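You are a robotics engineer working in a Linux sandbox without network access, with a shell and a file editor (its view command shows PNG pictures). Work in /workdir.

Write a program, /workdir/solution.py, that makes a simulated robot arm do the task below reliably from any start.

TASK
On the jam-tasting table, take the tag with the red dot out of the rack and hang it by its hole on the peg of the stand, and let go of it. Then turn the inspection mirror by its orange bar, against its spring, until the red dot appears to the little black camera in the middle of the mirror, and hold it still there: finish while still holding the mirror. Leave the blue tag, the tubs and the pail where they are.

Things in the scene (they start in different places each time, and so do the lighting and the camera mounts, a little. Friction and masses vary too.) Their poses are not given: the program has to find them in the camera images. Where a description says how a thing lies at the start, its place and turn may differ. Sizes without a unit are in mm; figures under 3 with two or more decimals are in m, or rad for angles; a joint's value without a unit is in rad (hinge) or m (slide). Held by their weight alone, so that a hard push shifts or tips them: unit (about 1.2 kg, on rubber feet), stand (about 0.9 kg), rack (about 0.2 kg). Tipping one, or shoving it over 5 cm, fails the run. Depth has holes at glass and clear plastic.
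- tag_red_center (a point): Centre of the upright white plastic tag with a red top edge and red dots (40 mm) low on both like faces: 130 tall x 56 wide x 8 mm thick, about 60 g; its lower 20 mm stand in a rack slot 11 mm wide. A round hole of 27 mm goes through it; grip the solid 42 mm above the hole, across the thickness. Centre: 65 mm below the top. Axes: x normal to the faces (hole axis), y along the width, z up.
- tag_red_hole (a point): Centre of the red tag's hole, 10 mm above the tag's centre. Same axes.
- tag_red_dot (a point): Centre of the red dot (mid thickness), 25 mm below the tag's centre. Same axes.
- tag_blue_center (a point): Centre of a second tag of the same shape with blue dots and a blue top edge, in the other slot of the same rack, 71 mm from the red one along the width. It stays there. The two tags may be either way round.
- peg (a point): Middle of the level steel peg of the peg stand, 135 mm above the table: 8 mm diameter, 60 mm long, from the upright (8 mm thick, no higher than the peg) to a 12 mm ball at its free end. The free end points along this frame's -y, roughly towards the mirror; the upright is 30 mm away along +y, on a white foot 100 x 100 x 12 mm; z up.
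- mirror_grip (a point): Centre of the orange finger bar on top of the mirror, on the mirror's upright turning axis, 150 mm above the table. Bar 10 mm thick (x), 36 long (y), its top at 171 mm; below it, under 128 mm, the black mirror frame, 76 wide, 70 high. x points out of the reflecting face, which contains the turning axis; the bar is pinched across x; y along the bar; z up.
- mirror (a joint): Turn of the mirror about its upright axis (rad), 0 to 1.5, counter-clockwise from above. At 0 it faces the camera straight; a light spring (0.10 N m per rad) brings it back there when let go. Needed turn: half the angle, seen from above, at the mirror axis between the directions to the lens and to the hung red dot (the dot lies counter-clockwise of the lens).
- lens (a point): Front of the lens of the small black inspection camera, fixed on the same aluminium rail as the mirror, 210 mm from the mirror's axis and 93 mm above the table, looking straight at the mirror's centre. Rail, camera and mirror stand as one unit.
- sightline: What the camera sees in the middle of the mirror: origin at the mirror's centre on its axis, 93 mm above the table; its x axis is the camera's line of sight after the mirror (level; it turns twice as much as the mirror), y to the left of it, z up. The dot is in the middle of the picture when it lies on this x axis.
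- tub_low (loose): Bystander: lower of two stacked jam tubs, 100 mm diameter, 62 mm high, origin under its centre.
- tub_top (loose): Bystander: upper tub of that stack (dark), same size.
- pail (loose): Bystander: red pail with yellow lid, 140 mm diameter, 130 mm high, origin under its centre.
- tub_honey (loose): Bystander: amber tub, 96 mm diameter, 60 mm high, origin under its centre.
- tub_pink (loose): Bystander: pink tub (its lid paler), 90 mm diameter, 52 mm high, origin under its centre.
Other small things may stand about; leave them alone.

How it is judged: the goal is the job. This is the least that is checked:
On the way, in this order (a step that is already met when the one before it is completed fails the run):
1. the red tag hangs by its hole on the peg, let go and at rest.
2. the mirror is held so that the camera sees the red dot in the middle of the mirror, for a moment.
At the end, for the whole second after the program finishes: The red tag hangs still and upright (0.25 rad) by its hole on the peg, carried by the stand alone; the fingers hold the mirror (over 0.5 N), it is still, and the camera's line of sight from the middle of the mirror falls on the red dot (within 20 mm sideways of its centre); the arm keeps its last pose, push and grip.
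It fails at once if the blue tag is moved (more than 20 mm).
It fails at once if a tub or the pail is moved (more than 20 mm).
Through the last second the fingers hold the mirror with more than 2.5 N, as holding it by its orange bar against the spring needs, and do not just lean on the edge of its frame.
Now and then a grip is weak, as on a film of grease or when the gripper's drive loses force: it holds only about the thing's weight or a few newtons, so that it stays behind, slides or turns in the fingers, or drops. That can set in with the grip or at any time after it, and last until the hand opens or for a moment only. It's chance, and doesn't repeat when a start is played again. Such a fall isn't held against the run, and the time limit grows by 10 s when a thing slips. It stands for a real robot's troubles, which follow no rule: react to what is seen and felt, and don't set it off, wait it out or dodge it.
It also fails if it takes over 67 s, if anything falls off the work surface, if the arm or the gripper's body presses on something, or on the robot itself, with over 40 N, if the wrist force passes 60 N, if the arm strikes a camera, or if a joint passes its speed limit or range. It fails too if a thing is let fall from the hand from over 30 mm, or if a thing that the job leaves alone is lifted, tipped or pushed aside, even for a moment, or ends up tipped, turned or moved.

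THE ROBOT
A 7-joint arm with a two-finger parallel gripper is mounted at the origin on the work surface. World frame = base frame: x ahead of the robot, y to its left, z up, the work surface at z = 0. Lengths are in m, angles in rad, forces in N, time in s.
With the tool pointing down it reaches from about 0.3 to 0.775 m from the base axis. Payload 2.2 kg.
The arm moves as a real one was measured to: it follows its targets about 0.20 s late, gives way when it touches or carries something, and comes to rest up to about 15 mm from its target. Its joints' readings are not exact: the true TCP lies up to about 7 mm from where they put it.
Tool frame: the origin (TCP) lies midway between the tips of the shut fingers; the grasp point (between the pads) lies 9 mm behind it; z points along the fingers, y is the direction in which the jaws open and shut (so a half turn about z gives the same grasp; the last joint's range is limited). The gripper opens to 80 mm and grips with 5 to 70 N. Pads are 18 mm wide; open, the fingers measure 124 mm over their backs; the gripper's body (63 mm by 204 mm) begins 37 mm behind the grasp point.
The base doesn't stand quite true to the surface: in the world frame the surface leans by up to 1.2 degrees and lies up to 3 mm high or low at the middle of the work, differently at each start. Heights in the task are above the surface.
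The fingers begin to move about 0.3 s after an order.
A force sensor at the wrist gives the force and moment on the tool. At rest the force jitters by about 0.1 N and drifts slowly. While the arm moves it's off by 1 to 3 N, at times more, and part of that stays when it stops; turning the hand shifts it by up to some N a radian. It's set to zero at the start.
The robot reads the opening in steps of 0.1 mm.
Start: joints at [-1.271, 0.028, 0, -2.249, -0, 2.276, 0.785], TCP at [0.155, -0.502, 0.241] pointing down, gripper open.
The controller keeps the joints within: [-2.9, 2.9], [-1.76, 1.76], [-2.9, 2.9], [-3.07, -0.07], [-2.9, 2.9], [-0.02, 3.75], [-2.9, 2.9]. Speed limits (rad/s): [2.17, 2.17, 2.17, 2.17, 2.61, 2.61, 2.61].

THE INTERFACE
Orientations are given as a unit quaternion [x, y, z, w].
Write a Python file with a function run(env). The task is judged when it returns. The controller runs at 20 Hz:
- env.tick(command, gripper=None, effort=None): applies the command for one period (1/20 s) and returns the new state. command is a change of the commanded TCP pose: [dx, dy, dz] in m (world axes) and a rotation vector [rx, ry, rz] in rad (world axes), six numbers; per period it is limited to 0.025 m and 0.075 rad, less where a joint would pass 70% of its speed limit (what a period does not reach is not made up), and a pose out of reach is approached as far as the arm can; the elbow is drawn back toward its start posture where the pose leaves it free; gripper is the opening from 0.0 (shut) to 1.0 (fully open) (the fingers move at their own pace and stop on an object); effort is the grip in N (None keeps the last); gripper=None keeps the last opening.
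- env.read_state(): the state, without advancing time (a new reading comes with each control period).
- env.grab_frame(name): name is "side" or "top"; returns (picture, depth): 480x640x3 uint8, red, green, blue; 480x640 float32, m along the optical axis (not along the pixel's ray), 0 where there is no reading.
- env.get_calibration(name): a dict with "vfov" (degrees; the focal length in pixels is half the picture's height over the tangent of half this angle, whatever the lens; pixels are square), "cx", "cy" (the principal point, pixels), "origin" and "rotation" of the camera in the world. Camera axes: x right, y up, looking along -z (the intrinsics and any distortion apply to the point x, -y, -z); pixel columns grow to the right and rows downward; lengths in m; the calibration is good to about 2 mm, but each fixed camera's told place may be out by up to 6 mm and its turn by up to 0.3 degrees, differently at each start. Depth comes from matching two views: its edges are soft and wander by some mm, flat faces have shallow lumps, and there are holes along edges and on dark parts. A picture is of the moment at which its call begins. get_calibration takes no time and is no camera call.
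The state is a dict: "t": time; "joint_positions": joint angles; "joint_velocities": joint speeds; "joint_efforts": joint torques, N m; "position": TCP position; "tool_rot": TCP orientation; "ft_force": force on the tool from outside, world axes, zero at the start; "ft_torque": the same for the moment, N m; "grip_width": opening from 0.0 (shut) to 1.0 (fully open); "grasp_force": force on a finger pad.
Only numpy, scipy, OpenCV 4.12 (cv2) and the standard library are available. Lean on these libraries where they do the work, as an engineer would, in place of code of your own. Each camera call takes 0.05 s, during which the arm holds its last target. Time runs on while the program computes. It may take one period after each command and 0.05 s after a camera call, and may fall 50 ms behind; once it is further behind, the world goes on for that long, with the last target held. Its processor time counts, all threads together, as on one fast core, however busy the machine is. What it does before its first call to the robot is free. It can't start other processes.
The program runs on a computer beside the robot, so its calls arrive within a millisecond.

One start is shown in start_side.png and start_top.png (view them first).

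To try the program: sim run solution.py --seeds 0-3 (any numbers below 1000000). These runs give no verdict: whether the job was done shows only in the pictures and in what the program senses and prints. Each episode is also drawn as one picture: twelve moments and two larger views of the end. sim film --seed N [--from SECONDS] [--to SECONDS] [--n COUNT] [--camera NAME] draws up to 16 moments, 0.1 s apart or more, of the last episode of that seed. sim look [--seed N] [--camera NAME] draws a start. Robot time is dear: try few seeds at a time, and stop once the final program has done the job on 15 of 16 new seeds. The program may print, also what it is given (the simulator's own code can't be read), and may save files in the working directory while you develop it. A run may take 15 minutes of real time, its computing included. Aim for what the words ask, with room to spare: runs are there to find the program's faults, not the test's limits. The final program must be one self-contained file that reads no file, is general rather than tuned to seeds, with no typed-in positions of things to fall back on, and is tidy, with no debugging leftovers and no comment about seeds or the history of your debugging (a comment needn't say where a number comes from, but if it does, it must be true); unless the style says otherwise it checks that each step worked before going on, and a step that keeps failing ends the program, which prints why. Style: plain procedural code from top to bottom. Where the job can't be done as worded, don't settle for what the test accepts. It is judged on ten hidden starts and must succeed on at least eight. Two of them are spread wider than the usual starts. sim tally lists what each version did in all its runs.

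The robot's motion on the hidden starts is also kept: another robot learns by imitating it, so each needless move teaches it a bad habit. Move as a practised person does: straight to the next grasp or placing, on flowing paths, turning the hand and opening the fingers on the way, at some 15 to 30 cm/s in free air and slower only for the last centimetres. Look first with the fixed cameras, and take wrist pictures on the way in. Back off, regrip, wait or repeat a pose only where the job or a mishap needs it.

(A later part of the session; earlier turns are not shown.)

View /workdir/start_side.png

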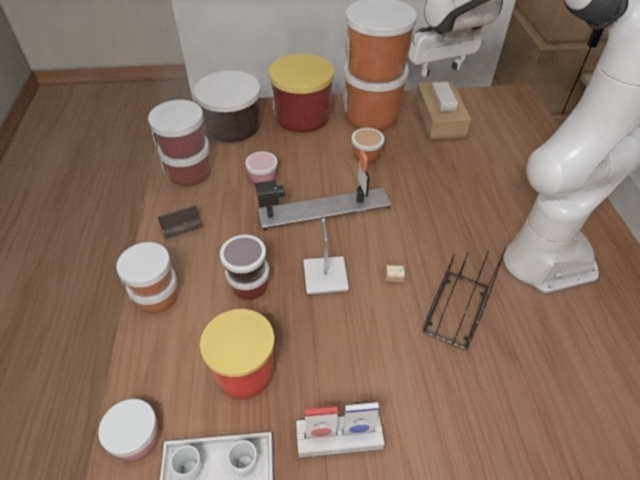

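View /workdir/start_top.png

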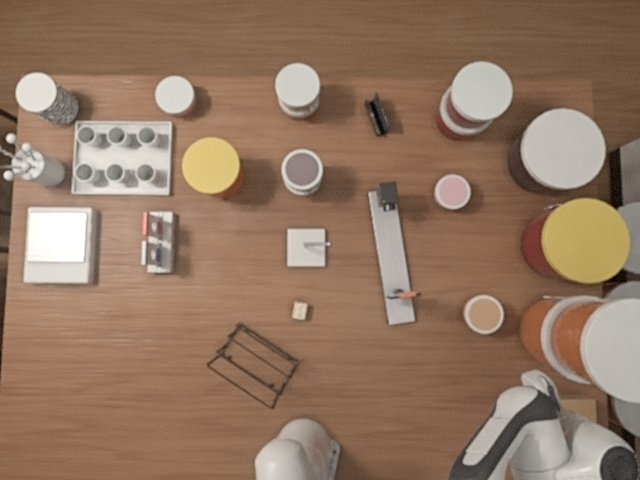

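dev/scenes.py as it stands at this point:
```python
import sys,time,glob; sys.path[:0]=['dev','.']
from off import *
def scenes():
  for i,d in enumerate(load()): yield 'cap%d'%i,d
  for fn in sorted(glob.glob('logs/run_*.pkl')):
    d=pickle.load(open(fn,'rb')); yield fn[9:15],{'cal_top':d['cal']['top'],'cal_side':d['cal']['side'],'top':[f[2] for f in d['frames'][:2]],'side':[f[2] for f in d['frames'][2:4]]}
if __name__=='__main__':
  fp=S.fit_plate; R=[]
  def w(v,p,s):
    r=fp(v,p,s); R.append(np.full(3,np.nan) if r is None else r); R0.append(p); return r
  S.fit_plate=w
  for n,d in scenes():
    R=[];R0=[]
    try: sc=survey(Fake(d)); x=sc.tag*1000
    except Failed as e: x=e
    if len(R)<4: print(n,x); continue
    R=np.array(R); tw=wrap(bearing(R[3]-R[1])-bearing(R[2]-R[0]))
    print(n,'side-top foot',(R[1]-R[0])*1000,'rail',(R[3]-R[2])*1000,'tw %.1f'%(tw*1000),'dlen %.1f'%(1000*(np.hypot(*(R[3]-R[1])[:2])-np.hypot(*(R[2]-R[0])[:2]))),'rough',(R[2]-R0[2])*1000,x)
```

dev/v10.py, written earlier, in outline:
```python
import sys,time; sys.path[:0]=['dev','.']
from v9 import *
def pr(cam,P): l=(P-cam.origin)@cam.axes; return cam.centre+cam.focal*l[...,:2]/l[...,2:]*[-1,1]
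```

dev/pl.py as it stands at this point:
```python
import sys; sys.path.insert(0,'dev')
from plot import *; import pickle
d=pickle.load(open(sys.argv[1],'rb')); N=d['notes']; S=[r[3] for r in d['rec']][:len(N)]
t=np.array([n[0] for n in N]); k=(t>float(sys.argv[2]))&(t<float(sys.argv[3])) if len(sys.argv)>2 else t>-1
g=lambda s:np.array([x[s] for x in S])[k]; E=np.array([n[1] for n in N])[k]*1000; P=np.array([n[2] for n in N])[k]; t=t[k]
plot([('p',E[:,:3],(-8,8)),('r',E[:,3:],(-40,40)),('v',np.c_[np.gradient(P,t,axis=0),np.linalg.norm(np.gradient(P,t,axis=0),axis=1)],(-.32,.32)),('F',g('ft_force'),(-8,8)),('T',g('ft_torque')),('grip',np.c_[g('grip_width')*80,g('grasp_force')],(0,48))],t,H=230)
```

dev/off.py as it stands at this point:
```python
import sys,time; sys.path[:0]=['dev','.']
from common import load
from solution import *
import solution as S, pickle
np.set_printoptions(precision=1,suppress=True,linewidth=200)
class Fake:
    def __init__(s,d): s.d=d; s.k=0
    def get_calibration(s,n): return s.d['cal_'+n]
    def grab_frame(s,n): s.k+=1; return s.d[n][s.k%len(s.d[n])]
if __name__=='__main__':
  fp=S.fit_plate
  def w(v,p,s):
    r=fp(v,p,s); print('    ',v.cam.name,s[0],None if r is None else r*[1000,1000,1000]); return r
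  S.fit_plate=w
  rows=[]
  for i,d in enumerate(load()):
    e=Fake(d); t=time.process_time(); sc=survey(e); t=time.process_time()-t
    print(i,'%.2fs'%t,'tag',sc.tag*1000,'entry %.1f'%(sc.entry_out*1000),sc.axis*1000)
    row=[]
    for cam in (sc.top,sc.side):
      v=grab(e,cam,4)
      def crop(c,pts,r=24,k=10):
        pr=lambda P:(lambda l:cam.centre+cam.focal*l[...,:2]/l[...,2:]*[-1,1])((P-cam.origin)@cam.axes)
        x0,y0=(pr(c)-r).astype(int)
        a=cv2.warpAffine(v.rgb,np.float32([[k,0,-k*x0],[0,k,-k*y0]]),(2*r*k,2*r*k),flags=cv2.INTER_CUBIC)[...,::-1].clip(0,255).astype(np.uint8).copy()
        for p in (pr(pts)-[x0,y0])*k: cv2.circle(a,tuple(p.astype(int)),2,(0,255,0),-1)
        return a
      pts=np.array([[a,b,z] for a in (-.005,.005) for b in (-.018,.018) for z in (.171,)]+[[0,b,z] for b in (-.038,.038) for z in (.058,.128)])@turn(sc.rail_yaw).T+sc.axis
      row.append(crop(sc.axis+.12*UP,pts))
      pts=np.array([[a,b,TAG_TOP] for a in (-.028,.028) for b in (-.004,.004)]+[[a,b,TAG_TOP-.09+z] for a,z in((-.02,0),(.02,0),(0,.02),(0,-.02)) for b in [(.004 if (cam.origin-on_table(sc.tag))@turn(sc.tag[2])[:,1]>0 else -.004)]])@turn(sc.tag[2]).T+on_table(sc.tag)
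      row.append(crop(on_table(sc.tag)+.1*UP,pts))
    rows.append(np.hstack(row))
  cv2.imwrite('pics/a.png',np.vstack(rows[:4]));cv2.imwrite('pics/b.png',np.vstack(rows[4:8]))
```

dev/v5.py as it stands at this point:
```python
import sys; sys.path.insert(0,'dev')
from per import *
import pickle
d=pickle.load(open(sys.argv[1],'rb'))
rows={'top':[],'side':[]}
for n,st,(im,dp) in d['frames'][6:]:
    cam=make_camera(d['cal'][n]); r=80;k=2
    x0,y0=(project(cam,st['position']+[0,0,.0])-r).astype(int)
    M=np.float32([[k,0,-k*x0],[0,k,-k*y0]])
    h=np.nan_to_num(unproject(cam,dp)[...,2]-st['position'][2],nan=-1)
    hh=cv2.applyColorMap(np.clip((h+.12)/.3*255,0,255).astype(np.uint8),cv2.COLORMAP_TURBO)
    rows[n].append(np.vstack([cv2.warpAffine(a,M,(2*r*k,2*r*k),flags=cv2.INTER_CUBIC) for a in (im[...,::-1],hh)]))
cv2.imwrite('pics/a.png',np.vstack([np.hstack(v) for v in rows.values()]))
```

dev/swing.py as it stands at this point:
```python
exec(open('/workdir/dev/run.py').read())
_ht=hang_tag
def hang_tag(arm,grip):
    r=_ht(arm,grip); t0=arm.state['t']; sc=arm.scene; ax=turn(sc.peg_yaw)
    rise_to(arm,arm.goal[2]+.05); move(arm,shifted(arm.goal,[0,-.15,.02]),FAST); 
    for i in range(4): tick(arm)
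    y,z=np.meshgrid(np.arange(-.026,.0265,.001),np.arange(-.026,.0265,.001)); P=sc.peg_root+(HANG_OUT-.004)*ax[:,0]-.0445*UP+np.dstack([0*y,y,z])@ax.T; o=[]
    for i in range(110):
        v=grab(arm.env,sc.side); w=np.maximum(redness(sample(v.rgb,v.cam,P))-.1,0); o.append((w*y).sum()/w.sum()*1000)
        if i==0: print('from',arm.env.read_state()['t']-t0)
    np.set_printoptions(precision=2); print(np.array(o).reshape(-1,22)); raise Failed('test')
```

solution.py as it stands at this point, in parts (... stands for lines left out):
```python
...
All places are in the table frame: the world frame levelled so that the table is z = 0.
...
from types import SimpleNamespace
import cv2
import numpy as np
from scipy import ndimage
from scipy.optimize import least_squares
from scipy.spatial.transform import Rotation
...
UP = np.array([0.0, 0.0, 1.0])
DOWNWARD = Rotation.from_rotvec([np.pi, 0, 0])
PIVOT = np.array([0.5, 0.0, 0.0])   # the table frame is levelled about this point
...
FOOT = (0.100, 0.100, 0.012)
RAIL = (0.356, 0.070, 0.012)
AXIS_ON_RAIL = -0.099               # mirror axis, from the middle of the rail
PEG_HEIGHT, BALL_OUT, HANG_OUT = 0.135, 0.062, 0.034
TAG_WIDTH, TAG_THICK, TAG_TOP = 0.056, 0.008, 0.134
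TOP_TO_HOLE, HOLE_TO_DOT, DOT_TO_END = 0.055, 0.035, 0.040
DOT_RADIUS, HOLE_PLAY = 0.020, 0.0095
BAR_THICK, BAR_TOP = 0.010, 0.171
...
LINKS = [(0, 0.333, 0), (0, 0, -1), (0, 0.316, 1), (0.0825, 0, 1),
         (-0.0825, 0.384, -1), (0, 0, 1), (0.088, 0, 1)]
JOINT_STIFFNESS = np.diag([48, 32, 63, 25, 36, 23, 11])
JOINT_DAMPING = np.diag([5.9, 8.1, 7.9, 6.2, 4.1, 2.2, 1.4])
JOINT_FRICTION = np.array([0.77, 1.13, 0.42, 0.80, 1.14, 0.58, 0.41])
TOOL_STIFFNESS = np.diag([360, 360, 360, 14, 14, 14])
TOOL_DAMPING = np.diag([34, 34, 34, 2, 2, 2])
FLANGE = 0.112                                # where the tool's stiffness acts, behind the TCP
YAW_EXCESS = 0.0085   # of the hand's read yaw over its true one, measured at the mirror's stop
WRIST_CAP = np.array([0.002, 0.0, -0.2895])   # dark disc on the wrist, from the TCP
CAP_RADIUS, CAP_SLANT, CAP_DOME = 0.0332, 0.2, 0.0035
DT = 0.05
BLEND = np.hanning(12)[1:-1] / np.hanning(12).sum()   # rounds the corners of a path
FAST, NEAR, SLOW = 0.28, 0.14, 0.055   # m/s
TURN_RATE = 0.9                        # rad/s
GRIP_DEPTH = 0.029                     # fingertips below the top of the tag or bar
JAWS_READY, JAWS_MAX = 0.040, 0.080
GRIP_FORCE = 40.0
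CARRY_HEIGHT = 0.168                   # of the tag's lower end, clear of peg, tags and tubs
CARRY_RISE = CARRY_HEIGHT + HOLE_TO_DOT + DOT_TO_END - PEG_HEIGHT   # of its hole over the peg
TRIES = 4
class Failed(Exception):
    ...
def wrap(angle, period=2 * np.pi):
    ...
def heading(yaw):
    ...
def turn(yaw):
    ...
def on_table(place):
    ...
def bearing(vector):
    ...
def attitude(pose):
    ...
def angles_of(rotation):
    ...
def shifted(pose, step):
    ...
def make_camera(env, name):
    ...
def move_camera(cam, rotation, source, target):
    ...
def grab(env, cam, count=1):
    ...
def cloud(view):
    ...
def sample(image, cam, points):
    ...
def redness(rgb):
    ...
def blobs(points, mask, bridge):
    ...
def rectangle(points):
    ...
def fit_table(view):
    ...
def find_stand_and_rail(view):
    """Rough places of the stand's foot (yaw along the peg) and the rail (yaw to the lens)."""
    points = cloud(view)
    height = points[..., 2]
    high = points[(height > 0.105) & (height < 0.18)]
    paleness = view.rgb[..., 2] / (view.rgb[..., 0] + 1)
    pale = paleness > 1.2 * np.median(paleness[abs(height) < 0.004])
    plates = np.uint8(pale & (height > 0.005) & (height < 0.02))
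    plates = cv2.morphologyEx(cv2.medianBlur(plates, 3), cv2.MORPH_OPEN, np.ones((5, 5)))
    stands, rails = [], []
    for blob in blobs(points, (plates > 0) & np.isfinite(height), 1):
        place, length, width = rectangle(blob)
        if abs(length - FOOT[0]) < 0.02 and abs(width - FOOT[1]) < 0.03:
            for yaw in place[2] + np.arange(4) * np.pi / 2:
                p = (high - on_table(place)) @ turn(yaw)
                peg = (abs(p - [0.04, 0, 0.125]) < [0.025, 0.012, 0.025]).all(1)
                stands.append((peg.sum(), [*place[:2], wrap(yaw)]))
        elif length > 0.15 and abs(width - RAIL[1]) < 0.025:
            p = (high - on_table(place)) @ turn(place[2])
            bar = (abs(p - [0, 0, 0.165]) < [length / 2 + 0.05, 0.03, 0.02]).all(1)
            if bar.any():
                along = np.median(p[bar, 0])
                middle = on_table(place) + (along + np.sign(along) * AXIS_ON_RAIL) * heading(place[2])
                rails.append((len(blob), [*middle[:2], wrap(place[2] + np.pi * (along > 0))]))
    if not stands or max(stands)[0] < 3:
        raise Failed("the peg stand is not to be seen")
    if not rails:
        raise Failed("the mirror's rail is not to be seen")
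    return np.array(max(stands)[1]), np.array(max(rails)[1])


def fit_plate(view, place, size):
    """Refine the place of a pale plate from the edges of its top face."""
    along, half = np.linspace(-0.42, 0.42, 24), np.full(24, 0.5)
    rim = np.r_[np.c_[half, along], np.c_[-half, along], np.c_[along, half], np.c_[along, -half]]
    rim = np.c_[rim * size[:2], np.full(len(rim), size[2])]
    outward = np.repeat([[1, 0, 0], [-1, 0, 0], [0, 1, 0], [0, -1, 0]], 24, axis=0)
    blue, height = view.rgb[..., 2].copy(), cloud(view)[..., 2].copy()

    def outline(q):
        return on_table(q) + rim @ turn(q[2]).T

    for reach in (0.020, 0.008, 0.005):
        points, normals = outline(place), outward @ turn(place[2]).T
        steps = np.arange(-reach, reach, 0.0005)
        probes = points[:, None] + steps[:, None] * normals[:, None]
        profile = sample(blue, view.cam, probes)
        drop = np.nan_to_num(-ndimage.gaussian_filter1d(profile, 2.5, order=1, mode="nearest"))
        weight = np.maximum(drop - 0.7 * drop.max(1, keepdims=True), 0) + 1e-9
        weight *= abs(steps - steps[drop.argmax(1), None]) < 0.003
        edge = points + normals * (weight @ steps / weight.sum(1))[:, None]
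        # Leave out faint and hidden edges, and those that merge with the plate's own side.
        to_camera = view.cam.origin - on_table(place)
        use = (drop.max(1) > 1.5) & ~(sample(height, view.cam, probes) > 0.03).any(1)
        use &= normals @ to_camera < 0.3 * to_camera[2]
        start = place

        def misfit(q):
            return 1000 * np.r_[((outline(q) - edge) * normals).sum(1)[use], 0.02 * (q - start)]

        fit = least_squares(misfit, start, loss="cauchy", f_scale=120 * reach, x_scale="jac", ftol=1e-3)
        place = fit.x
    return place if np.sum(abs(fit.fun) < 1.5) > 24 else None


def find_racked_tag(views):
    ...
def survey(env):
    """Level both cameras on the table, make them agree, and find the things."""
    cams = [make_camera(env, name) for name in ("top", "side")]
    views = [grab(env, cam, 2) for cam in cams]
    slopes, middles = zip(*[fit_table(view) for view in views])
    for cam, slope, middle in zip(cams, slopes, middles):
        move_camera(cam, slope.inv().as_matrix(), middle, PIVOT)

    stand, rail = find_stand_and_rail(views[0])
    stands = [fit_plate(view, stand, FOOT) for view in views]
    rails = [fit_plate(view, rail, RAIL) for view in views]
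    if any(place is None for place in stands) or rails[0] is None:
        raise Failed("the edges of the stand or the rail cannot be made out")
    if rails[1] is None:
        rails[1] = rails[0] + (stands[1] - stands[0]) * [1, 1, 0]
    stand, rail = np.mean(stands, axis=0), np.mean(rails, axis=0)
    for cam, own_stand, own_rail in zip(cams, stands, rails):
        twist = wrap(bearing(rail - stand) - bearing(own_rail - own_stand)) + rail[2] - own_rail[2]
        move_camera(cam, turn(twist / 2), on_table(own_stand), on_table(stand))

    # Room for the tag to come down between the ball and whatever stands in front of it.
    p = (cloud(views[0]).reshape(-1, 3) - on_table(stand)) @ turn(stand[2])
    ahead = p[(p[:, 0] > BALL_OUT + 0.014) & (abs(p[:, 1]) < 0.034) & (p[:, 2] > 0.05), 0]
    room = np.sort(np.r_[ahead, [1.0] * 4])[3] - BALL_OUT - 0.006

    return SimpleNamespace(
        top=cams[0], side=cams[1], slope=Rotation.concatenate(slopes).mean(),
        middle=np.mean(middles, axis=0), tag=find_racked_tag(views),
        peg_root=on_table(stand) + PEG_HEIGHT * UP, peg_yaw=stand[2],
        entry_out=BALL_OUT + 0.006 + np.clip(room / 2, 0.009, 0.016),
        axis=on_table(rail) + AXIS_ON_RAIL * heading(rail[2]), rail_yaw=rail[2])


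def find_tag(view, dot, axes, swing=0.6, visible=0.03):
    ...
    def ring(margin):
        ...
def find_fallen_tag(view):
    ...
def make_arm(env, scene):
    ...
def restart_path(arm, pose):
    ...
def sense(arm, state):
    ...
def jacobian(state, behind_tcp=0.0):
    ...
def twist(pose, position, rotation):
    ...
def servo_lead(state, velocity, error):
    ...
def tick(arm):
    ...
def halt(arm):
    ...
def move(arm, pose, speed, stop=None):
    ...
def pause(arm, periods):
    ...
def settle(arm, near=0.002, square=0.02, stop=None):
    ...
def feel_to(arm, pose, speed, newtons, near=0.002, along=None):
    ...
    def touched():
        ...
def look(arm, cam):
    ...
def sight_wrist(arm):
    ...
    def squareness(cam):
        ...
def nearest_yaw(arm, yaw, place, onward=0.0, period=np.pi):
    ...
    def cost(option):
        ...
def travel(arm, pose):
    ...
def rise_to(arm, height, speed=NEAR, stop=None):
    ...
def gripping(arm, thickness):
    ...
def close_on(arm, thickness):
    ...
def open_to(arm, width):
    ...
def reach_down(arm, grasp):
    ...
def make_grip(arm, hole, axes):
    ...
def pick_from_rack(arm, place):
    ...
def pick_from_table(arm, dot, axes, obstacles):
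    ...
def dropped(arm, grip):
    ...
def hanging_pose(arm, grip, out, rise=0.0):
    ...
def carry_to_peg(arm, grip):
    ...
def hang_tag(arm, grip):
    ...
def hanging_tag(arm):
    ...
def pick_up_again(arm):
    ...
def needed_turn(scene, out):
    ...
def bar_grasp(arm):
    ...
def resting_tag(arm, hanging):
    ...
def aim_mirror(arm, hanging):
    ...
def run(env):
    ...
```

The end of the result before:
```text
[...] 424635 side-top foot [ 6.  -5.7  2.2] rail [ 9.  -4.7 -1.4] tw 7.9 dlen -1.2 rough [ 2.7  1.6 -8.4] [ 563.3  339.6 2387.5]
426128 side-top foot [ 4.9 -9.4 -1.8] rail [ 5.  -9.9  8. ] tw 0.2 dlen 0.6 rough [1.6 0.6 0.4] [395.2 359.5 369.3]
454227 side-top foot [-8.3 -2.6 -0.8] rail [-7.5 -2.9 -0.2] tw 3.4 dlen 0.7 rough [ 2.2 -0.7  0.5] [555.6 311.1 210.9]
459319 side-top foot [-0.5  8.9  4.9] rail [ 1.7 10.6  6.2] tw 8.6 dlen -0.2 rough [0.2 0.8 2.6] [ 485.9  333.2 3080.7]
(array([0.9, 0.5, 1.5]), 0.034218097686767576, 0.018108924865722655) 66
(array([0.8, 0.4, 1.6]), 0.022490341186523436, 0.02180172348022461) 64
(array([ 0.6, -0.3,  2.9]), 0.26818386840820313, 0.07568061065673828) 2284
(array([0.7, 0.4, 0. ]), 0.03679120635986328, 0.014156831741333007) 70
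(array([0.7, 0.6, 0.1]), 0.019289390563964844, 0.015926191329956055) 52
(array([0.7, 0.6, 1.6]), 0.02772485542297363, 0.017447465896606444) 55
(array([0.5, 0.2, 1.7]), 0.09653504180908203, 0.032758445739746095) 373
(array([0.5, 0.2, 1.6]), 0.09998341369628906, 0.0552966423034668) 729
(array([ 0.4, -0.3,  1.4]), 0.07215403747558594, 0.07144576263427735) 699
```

```bash
cd /workdir; python3 - <<'E'
s=open('/workdir/solution.py').read()
s=s.replace("np.isfinite(height), 1):","np.isfinite(height), 9):").replace("for reach in (0.020, 0.008, 0.005)","for reach in (0.030, 0.012, 0.005)")
a=s.index("    stands = [fit_plate"); b=s.index("    stand, rail = np.mean(stands")
s=s[:a]+'''    stands = [fit_plate(view, stand, FOOT) for view in views]
    rail = fit_plate(views[0], rail, RAIL)
    if rail is None or any(place is None for place in stands):
        raise Failed("the edges of the stand or the rail cannot be made out")
    expected = rail + (stands[1] - stands[0]) * [1, 1, 0]
    from_side = fit_plate(views[1], expected, RAIL)
    agrees = from_side is not None and (abs(from_side - expected) < [0.01, 0.01, 0.025]).all()
    rails = [rail, from_side if agrees else expected]
'''+s[b:]
open('/workdir/solution.py','w').write(s)
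E
cat > dev/scenes2.py <<'E'
import sys; sys.path[:0]=['dev','.']
from scenes import *
fp=S.fit_plate; rng=np.random.default_rng(0); rows=[]
def w(v,p,s):
    r=fp(v,p,s); R.append(r)
    if s is FOOT and v.cam.name=='side' and r is not None:
      for a in np.arange(8)*np.pi/4:
        q=fp(v,r+[.022*np.cos(a),.022*np.sin(a),.02],s)
        if q is None or np.abs(q-r)[:2].max()>.001: print('   unstable',a,q if q is None else (q-r)*1000)
    return r
S.fit_plate=w
from v10 import crop
for n,d in scenes():
    R=[]; e=Fake(d)
    try: sc=survey(e)
    except Failed as x: print(n,x); continue
    print(n,(R[3]-R[2]-(R[1]-R[0])*[1,1,0])*1000 if R[3] is not None else None,'entry %.1f'%(sc.entry_out*1000),'turn %.2f'%needed_turn(sc,.034),'peg %.0f'%np.degrees(sc.peg_yaw),sc.peg_root[:2]*1000,sc.tag is None)
    v=grab(e,sc.side,2); t=grab(e,sc.top,2)
    a=crop(v,sc.peg_root+.02*heading(sc.peg_yaw),[[sc.peg_root,sc.peg_root+BALL_OUT*heading(sc.peg_yaw)]],24,4)
    b=crop(t,on_table(sc.tag)+.13*UP,[np.array([[a,b,TAG_TOP] for a in (-.028,.028) for b in (-.004,.004)])@turn(sc.tag[2]).T+on_table(sc.tag)],24,4)
    rows.append(np.hstack([a,b]))
while len(rows)%5: rows.append(rows[0]*0)
cv2.imwrite('pics/a.png',np.vstack([np.hstack(rows[i:i+5]) for i in range(0,len(rows),5)]))
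E
python3 dev/scenes2.py
```

View /workdir/pics/a.png

```text
cap0 [ 3.  -2.1  6.4] entry 84.0 turn 0.86 peg -84 [500.  235.2] False
cap1 [ 1.6 -0.7  5.1] entry 82.1 turn 0.55 peg -103 [661.2 157. ] False
cap2 [-0.1 -0.8 11.3] entry 84.0 turn 0.52 peg -93 [594.1 204.1] False
cap3 [ 2.6 -1.1  8.2] entry 84.0 turn 1.03 peg -100 [509.   69.6] False
cap4 [ 1.7 -0.3 -7.6] entry 84.0 turn 0.40 peg -100 [579.1  55.3] False
cap5 [ 1.6 -0.3 10.1] entry 84.0 turn 0.39 peg -103 [589.    8.8] False
cap6 [-1.9 -0.9 -6.8] entry 84.0 turn 0.30 peg -95 [691.2  40. ] False
cap7 [-0.6 -2.2 -4.1] entry 84.0 turn 0.56 peg -80 [624.8 162.4] False
cap8 [ -0.5  -1.1 -10.2] entry 84.0 turn 0.80 peg -97 [484.6 118.1] False
cap9 [-0.3 -2.9 -9.3] entry 84.0 turn 0.64 peg -84 [546.9 214.3] False
cap10 [-0.3 -2.4  6. ] entry 84.0 turn 0.60 peg -94 [608.1  58.5] False
cap11 [2.7 1.3 4.1] entry 84.0 turn 0.62 peg -99 [616.1  29.7] False
cap12 [ 1. -1. -2.] entry 84.0 turn 0.88 peg -102 [506.6  11.4] False
cap13 [-0.6 -2.3  2.5] entry 84.0 turn 0.84 peg -90 [418.4 132.9] False
cap14 [-0.6 -1.6 -3.6] entry 84.0 turn 0.61 peg -79 [584.4 126. ] False
cap15 [ 2.   0.9 -6.7] entry 84.0 turn 0.66 peg -88 [484.4  63.6] False
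cap16 [ 3.7  0.4 -1.8] entry 84.0 turn 0.44 peg -85 [624.8  74.8] False
cap17 [0.6 0.5 4.7] entry 84.0 turn 0.80 peg -78 [498.3 185. ] False
cap18 [0.6 0.5 1.7] entry 84.0 turn 0.78 peg -93 [494.6 137.9] False
cap19 [ 4.7 -1.1  2.2] entry 84.0 turn 0.73 peg -76 [466.2 178. ] False
cap20 [ 3.4 -0.6  8.7] entry 84.0 turn 0.42 peg -93 [613.   18.2] False
cap21 [ 3.8 -0.1  5.3] entry 84.0 turn 0.57 peg -99 [578.8 122.3] False
cap22 [-0.6 -2.4 -2.7] entry 84.0 turn 0.53 peg -89 [622.9 122. ] False
cap23 [ 0. -1. -8.] entry 84.0 turn 0.67 peg -90 [527.   85.1] False
cap24 [ 5.2 -1.6  1.9] entry 84.0 turn 0.72 peg -93 [516.1 109.4] False
cap25 [-0.2 -0.3 -9.4] entry 84.0 turn 0.74 peg -96 [474.6  24.1] False
cap26 [ 0.4 -0.5  0.7] entry 84.0 turn 0.27 peg -89 [557.  63.] False
cap27 [ 0.9 -1.2 -0.6] entry 84.0 turn 0.69 peg -104 [553.3   4.8] False
cap28 [5.6 0.4 5. ] entry 84.0 turn 0.84 peg -93 [437.6 205.1] False
cap29 [ 1.  -1.1  2. ] entry 84.0 turn 0.64 peg -78 [595.9 139.5] False
cap30 [ 2.4 -1.   8.9] entry 84.0 turn 0.36 peg -77 [638.4  69. ] False
cap31 [-1.3 -1.5  0.9] entry 84.0 turn 0.82 peg -92 [511.2 194. ] False
390222 [-0.6 -2.2 -5.4] entry 84.0 turn 0.56 peg -80 [624.8 162.4] False
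402195 [2.2 0.3 2. ] entry 84.0 turn 0.92 peg -100 [448.2 101.7] False
404390 [ 1.7 -0.4 -7.3] entry 84.0 turn 0.40 peg -100 [579.1  55.2] False
408013 [ 0.2 -1.1 -4.2] entry 84.0 turn 0.59 peg -94 [649.  159.7] False
408180 [ 1.  -5.  -1.2] entry 84.0 turn 0.78 peg -101 [501.6  47.9] False
412095 [ 1.5 -0.9  3.1] entry 82.1 turn 0.55 peg -103 [661.2 157. ] False
421143 [ 2.7 -1.2  5.6] entry 84.0 turn 1.03 peg -100 [509.   69.6] False
424635 [ 3.   0.9 -1.1] entry 84.0 turn 0.52 peg -84 [614.9  51.9] False
426128 [ 0.  -0.5  7.8] entry 84.0 turn 0.52 peg -93 [594.1 204.1] False
454227 [ 0.9 -0.2 -0.4] entry 82.4 turn 0.86 peg -104 [525.2  66.6] False
459319 [2.2 1.7 6. ] entry 84.0 turn 1.01 peg -80 [438.6  30.7] False
```

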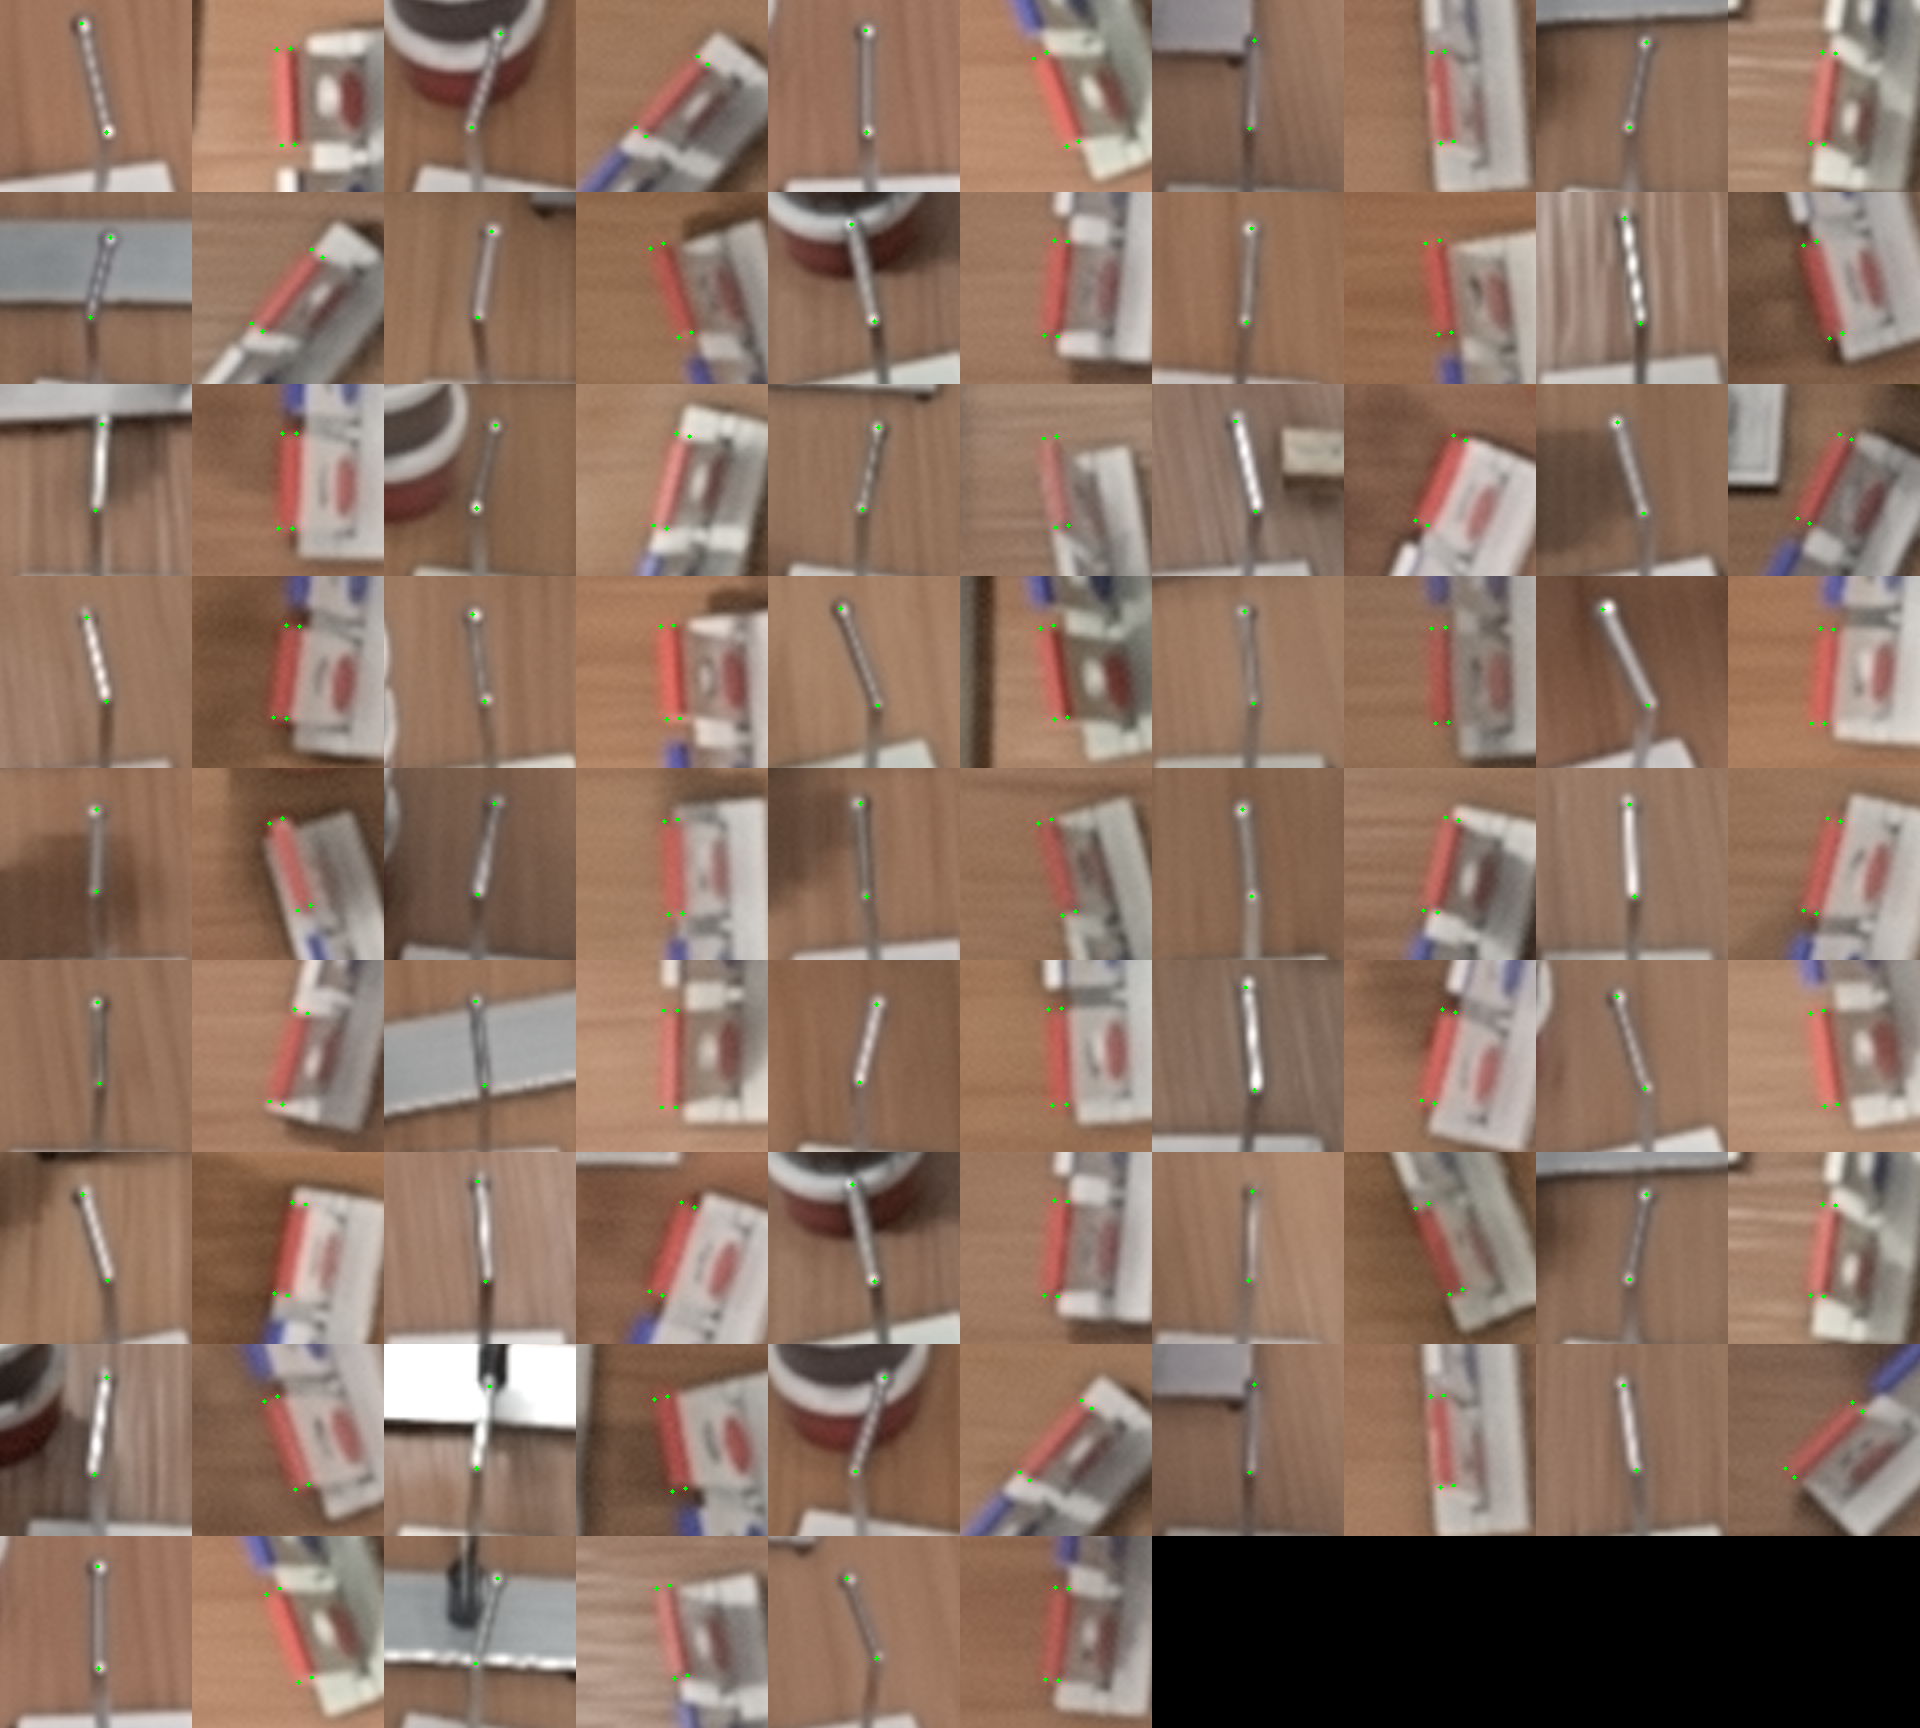

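```bash
cd /workdir; cat > dev/fault_t.py <<'E'
exec(open('/workdir/dev/run.py').read())
MODE='@'
_lt=Log.tick; Z=dict(n=0,done=False,g=0)
def lt(s,c,gripper=None,effort=None):
    st=s.env.read_state(); p=st['position']; w=st['grip_width']*80
    if MODE=='stay' and not Z['done'] and (Z['n'] or (st['grasp_force']>20)):
        Z['n']+=1
        if Z['n']<8: gripper=.125
        else: Z['done']=True
    if MODE.startswith('drop') and not Z['done'] and (Z['n'] or (st['grasp_force']>20 and p[2]>.17)):
        Z['n']+=1; k=int(MODE[4:])
        if k<Z['n']<k+7: gripper=.16
        elif Z['n']>=k+7: Z['done']=True
    if MODE=='stay' and st['t']>12 and p[1]<-.08 and Z['g']<2:
        if gripper==0: Z['g']=1; effort=5
        elif Z['g']==1: Z['g']=2
    return _lt(s,c,gripper,effort)
Log.tick=lt
E
for m in stay drop4 drop10; do sed "s/@/$m/" dev/fault_t.py > dev/f_$m.py; done; sim run dev/f_stay.py --seeds 11; sim run dev/f_drop4.py --seeds 14; sim run dev/f_drop10.py --seeds 12
```

```text
seed 11: ran (31.15 s)
  peaks (forces smoothed over 0.04 s; joint_speed as a share of its limit): {'wrist_N': 10.82, 'joint_speed': 0.52}
  printed:
    wrist top [-2.3 -3.5  4. ] 33.21501980949664 1.0
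    The tag is not in the hand; looking for it.
    wrist top [-2.1 -3.4  3.8] 33.337891529784194 1.0
    hole [-4.3 -4.1 26. ] roll [ -30.8    3.5 -999.5]
    threaded True [-1.2 -7.1 -0.2]
    landed [  0.3  -0.7 -11.8]
    hung 21.1 93 35.560800628400656 823 3.314702308627019 -4.4447144592952545
    wrist top [-1.9  0.7  3.5] 33.287097622968915 0.9375
    No firm hold on the mirror; gripping again.
    wrist top [-2.   0.3  3.5] 33.28080180681506 0.9583333333333334
    hung 26.1 93 34.45992156019911 828 4.065217391304394 -4.001207729468591
    end [ 0.6 -0.3  0.  -0.5  0.7  1.2] 9.691428571428572 40.044055581092834 [-3.9  1.5  0.3] 0.9222999142869504
    The tag hangs on the peg and the mirror is held on its dot.
    /workdir/logs/run_402195.pkl
seed 11 drawn, picture: /workdir/pics/film_48_11.png
1 run
seed 14: ran (12.25 s)
  peaks (forces smoothed over 0.04 s; joint_speed as a share of its limit): {'wrist_N': 1.7, 'joint_speed': 0.61}
  printed:
    wrist top [-2.9  0.7 -0.1] 33.254360281993755 0.9583333333333334
    The tag is not in the hand; looking for it.
    Gave up: the red tag is lost from sight
    /workdir/logs/run_424635.pkl
seed 14 drawn, picture: /workdir/pics/film_49_14.png
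1 run
seed 12: ran (41.83 s, 0.18 s of it while the program computed)
  peaks (forces smoothed over 0.04 s; joint_speed as a share of its limit): {'wrist_N': 9.37, 'joint_speed': 0.7}
  printed:
    wrist side [-2.7  0.4  1.1] 33.96683755371955 0.7916666666666666
    The tag is not in the hand; looking for it.
    The tag is not in the hand; looking for it.
    hole [16.7 -2.2 25.9] roll [-823.9   -7.8 -566.7]
    threaded True [-0.3 -6.7 -0. ]
    landed [-0.7  0.4 -6.8]
    hung 36.4333 87 35.022502600255855 784 -1.663265306122409 -3.2066326530612157
    wrist top [-3.   1.5 -0.9] 33.37482965655882 1.0
    hung 38.4333 95 35.23001619232066 804 -1.9253731343283185 -3.2848258706467575
    end [ 1.   0.4  0.1 -0.4 -1.4  3.1] 9.691428571428572 39.981356263160706 [-7.8  0.4  5.7] 0.7764843040353107
    The tag hangs on the peg and the mirror is held on its dot.
    /workdir/logs/run_408180.pkl
seed 12 drawn, picture: /workdir/pics/film_50_12.png
1 run
```

View /workdir/pics/film_49_14.png

View /workdir/pics/film_50_12.png

```bash
cd /workdir; python3 dev/pl.py logs/run_408180.pkl 6 30; python3 - <<'E'
import pickle,numpy as np
np.set_printoptions(precision=3,suppress=True,linewidth=200)
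d=pickle.load(open('logs/run_402195.pkl','rb'))
for r,n in list(zip(d['rec'],d['notes']))[96:130]: print(round(r[3]['t'],2),r[1],round(r[3]['grip_width']*80,1),round(r[3]['grasp_force']),n[2])
E
sim tally | tail -5
```

View /workdir/pics/p.png

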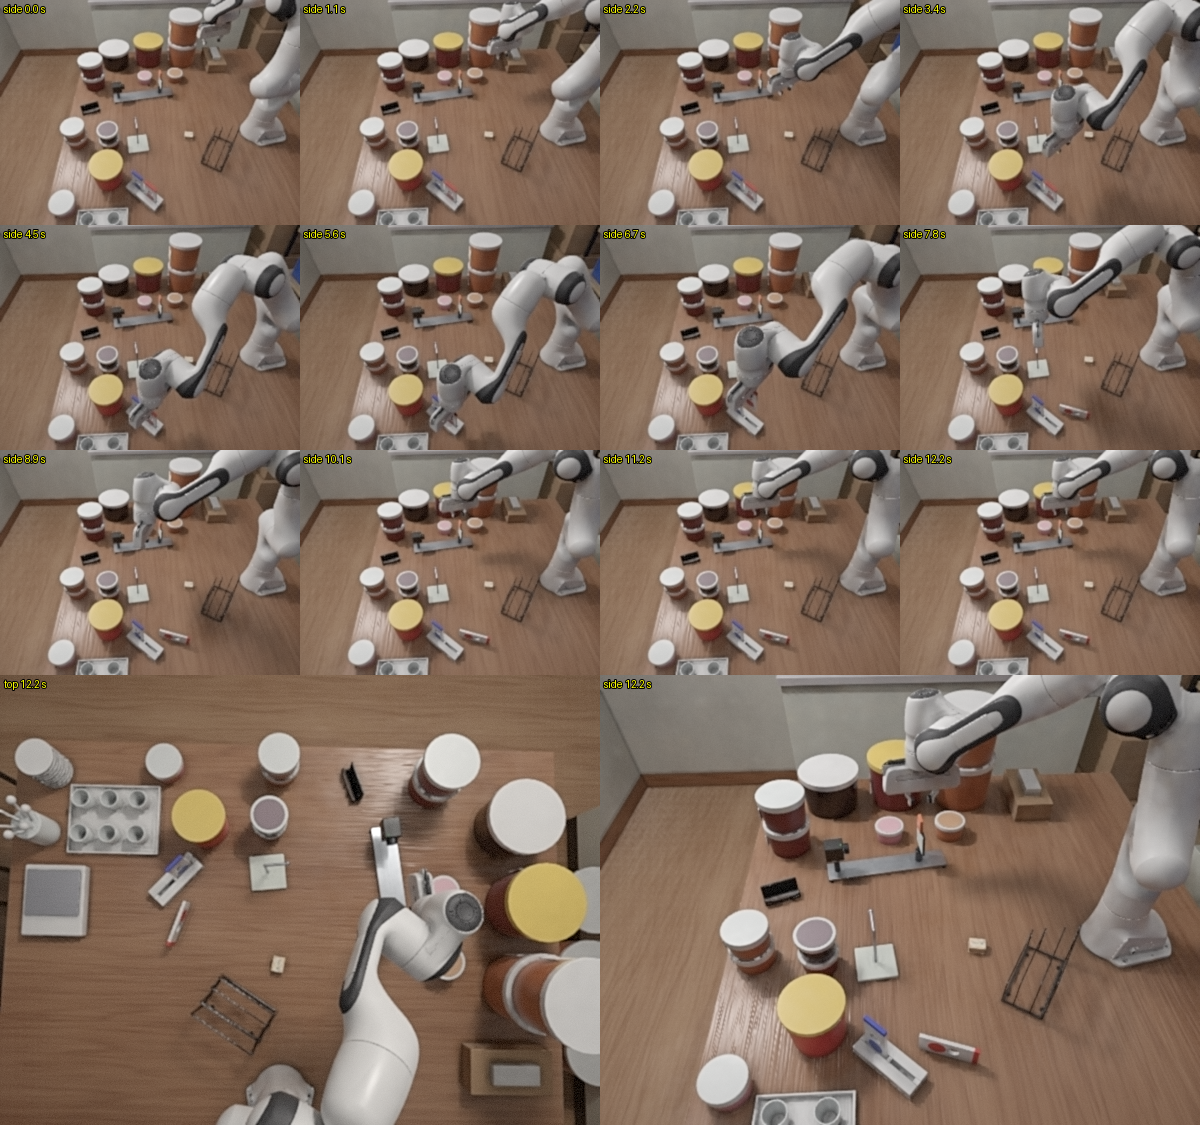

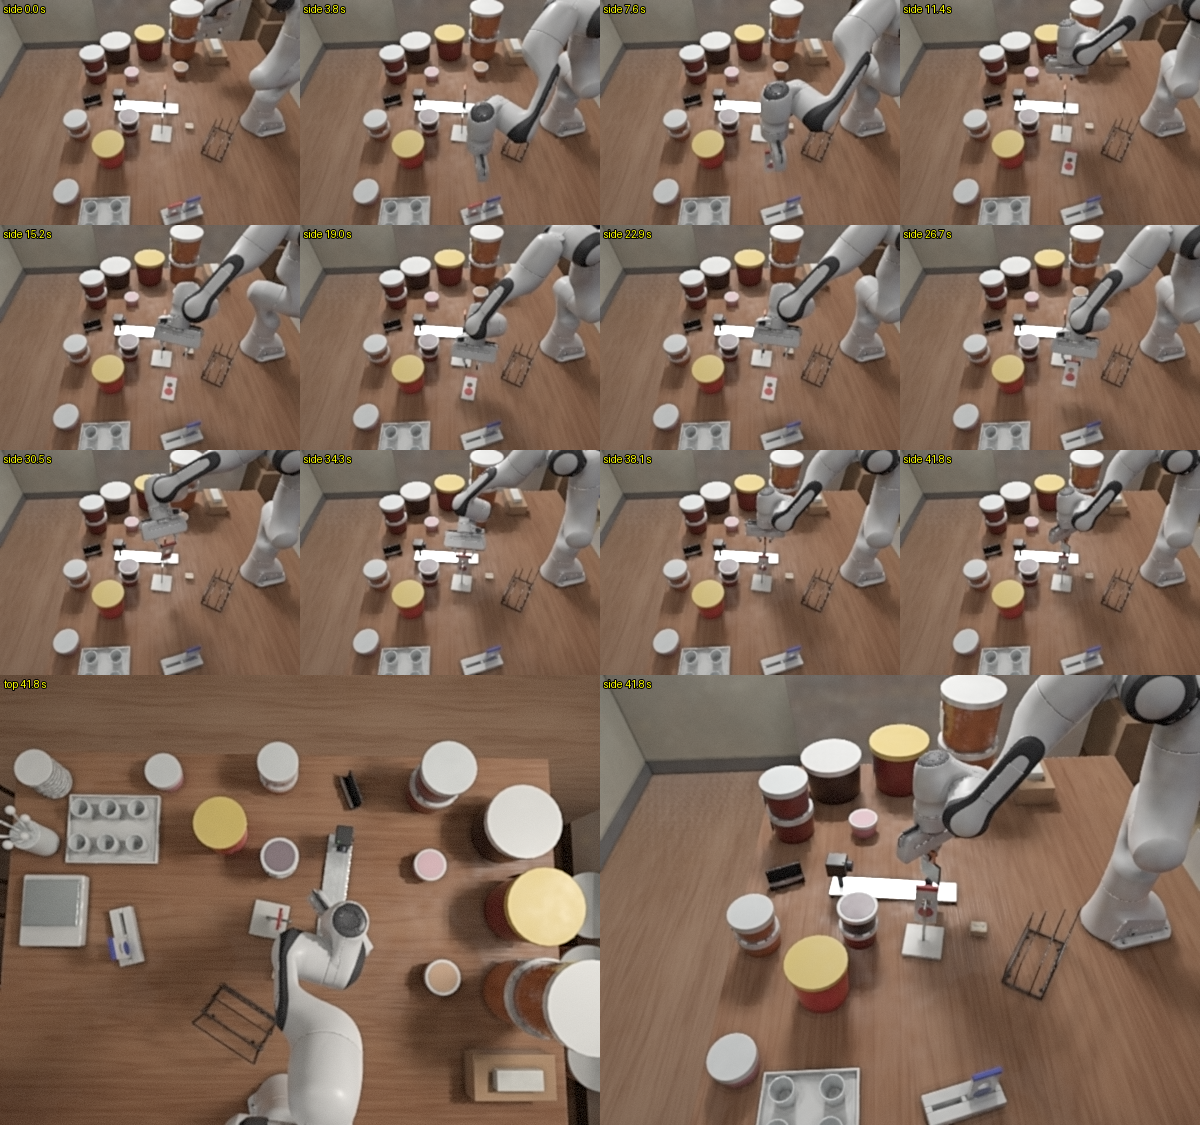

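```text
5.1 0.125 7.7 40 [0.406 0.239 0.104]
5.15 0.125 7.7 40 [0.406 0.239 0.104]
5.2 0.125 7.7 40 [0.406 0.239 0.104]
5.25 0.125 7.7 40 [0.406 0.24  0.104]
5.3 0.125 7.7 40 [0.406 0.24  0.105]
5.35 0.125 9.1 0 [0.407 0.24  0.107]
5.4 0.0 9.7 0 [0.407 0.241 0.109]
5.45 0.0 9.9 0 [0.407 0.241 0.113]
5.5 0.0 10.0 0 [0.407 0.241 0.117]
5.55 0.0 10.0 0 [0.407 0.24  0.123]
5.6 0.0 10.0 0 [0.407 0.24  0.13 ]
5.65 0.0 10.0 0 [0.407 0.24  0.138]
5.7 0.0 7.8 0 [0.407 0.239 0.148]
5.75 0.0 3.9 0 [0.406 0.239 0.158]
5.8 0.0 1.4 0 [0.407 0.239 0.17 ]
5.85 0.5 0.5 0 [0.407 0.239 0.182]
5.9 0.5 0.4 0 [0.408 0.239 0.194]
5.95 0.5 0.4 0 [0.408 0.239 0.206]
6.0 0.5 0.4 0 [0.409 0.24  0.217]
6.05 0.5 0.4 0 [0.409 0.24  0.228]
6.1 0.5 0.4 0 [0.409 0.24  0.236]
6.15 0.5 2.6 0 [0.408 0.24  0.243]
6.2 0.5 6.6 0 [0.408 0.24  0.247]
6.25 0.5 11.3 0 [0.407 0.24  0.25 ]
6.3 0.5 16.1 0 [0.407 0.24  0.25 ]
6.35 0.5 21.0 0 [0.406 0.24  0.25 ]
6.4 0.5 25.9 0 [0.406 0.24  0.249]
6.45 0.5 31.0 0 [0.405 0.24  0.249]
6.5 0.5 35.8 0 [0.405 0.239 0.249]
6.55 0.5 38.6 0 [0.406 0.239 0.25 ]
6.6 0.5 39.5 0 [0.406 0.239 0.252]
6.65 0.5 39.8 0 [0.407 0.24  0.255]
6.7 0.5 39.9 0 [0.407 0.24  0.259]
6.75 0.5 40.0 0 [0.408 0.24  0.265]
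version 8, dev/cap.py: 24 runs, on seeds 100-123; peak wrist force 0 N, highest fall 0 mm, largest shift of a thing to be left alone 0 mm
version 9, dev/f_stay.py: 1 runs, on seeds 11; peak wrist force 11 N, highest fall 0 mm, largest shift of a thing to be left alone 8 mm
version 10, dev/f_drop4.py: 1 runs, on seeds 14; peak wrist force 2 N, highest fall 146 mm, largest shift of a thing to be left alone 3 mm
version 11, dev/f_drop10.py: 1 runs, on seeds 12; peak wrist force 9 N, highest fall 143 mm, largest shift of a thing to be left alone 0 mm
The program as it stands hasn't run.
```

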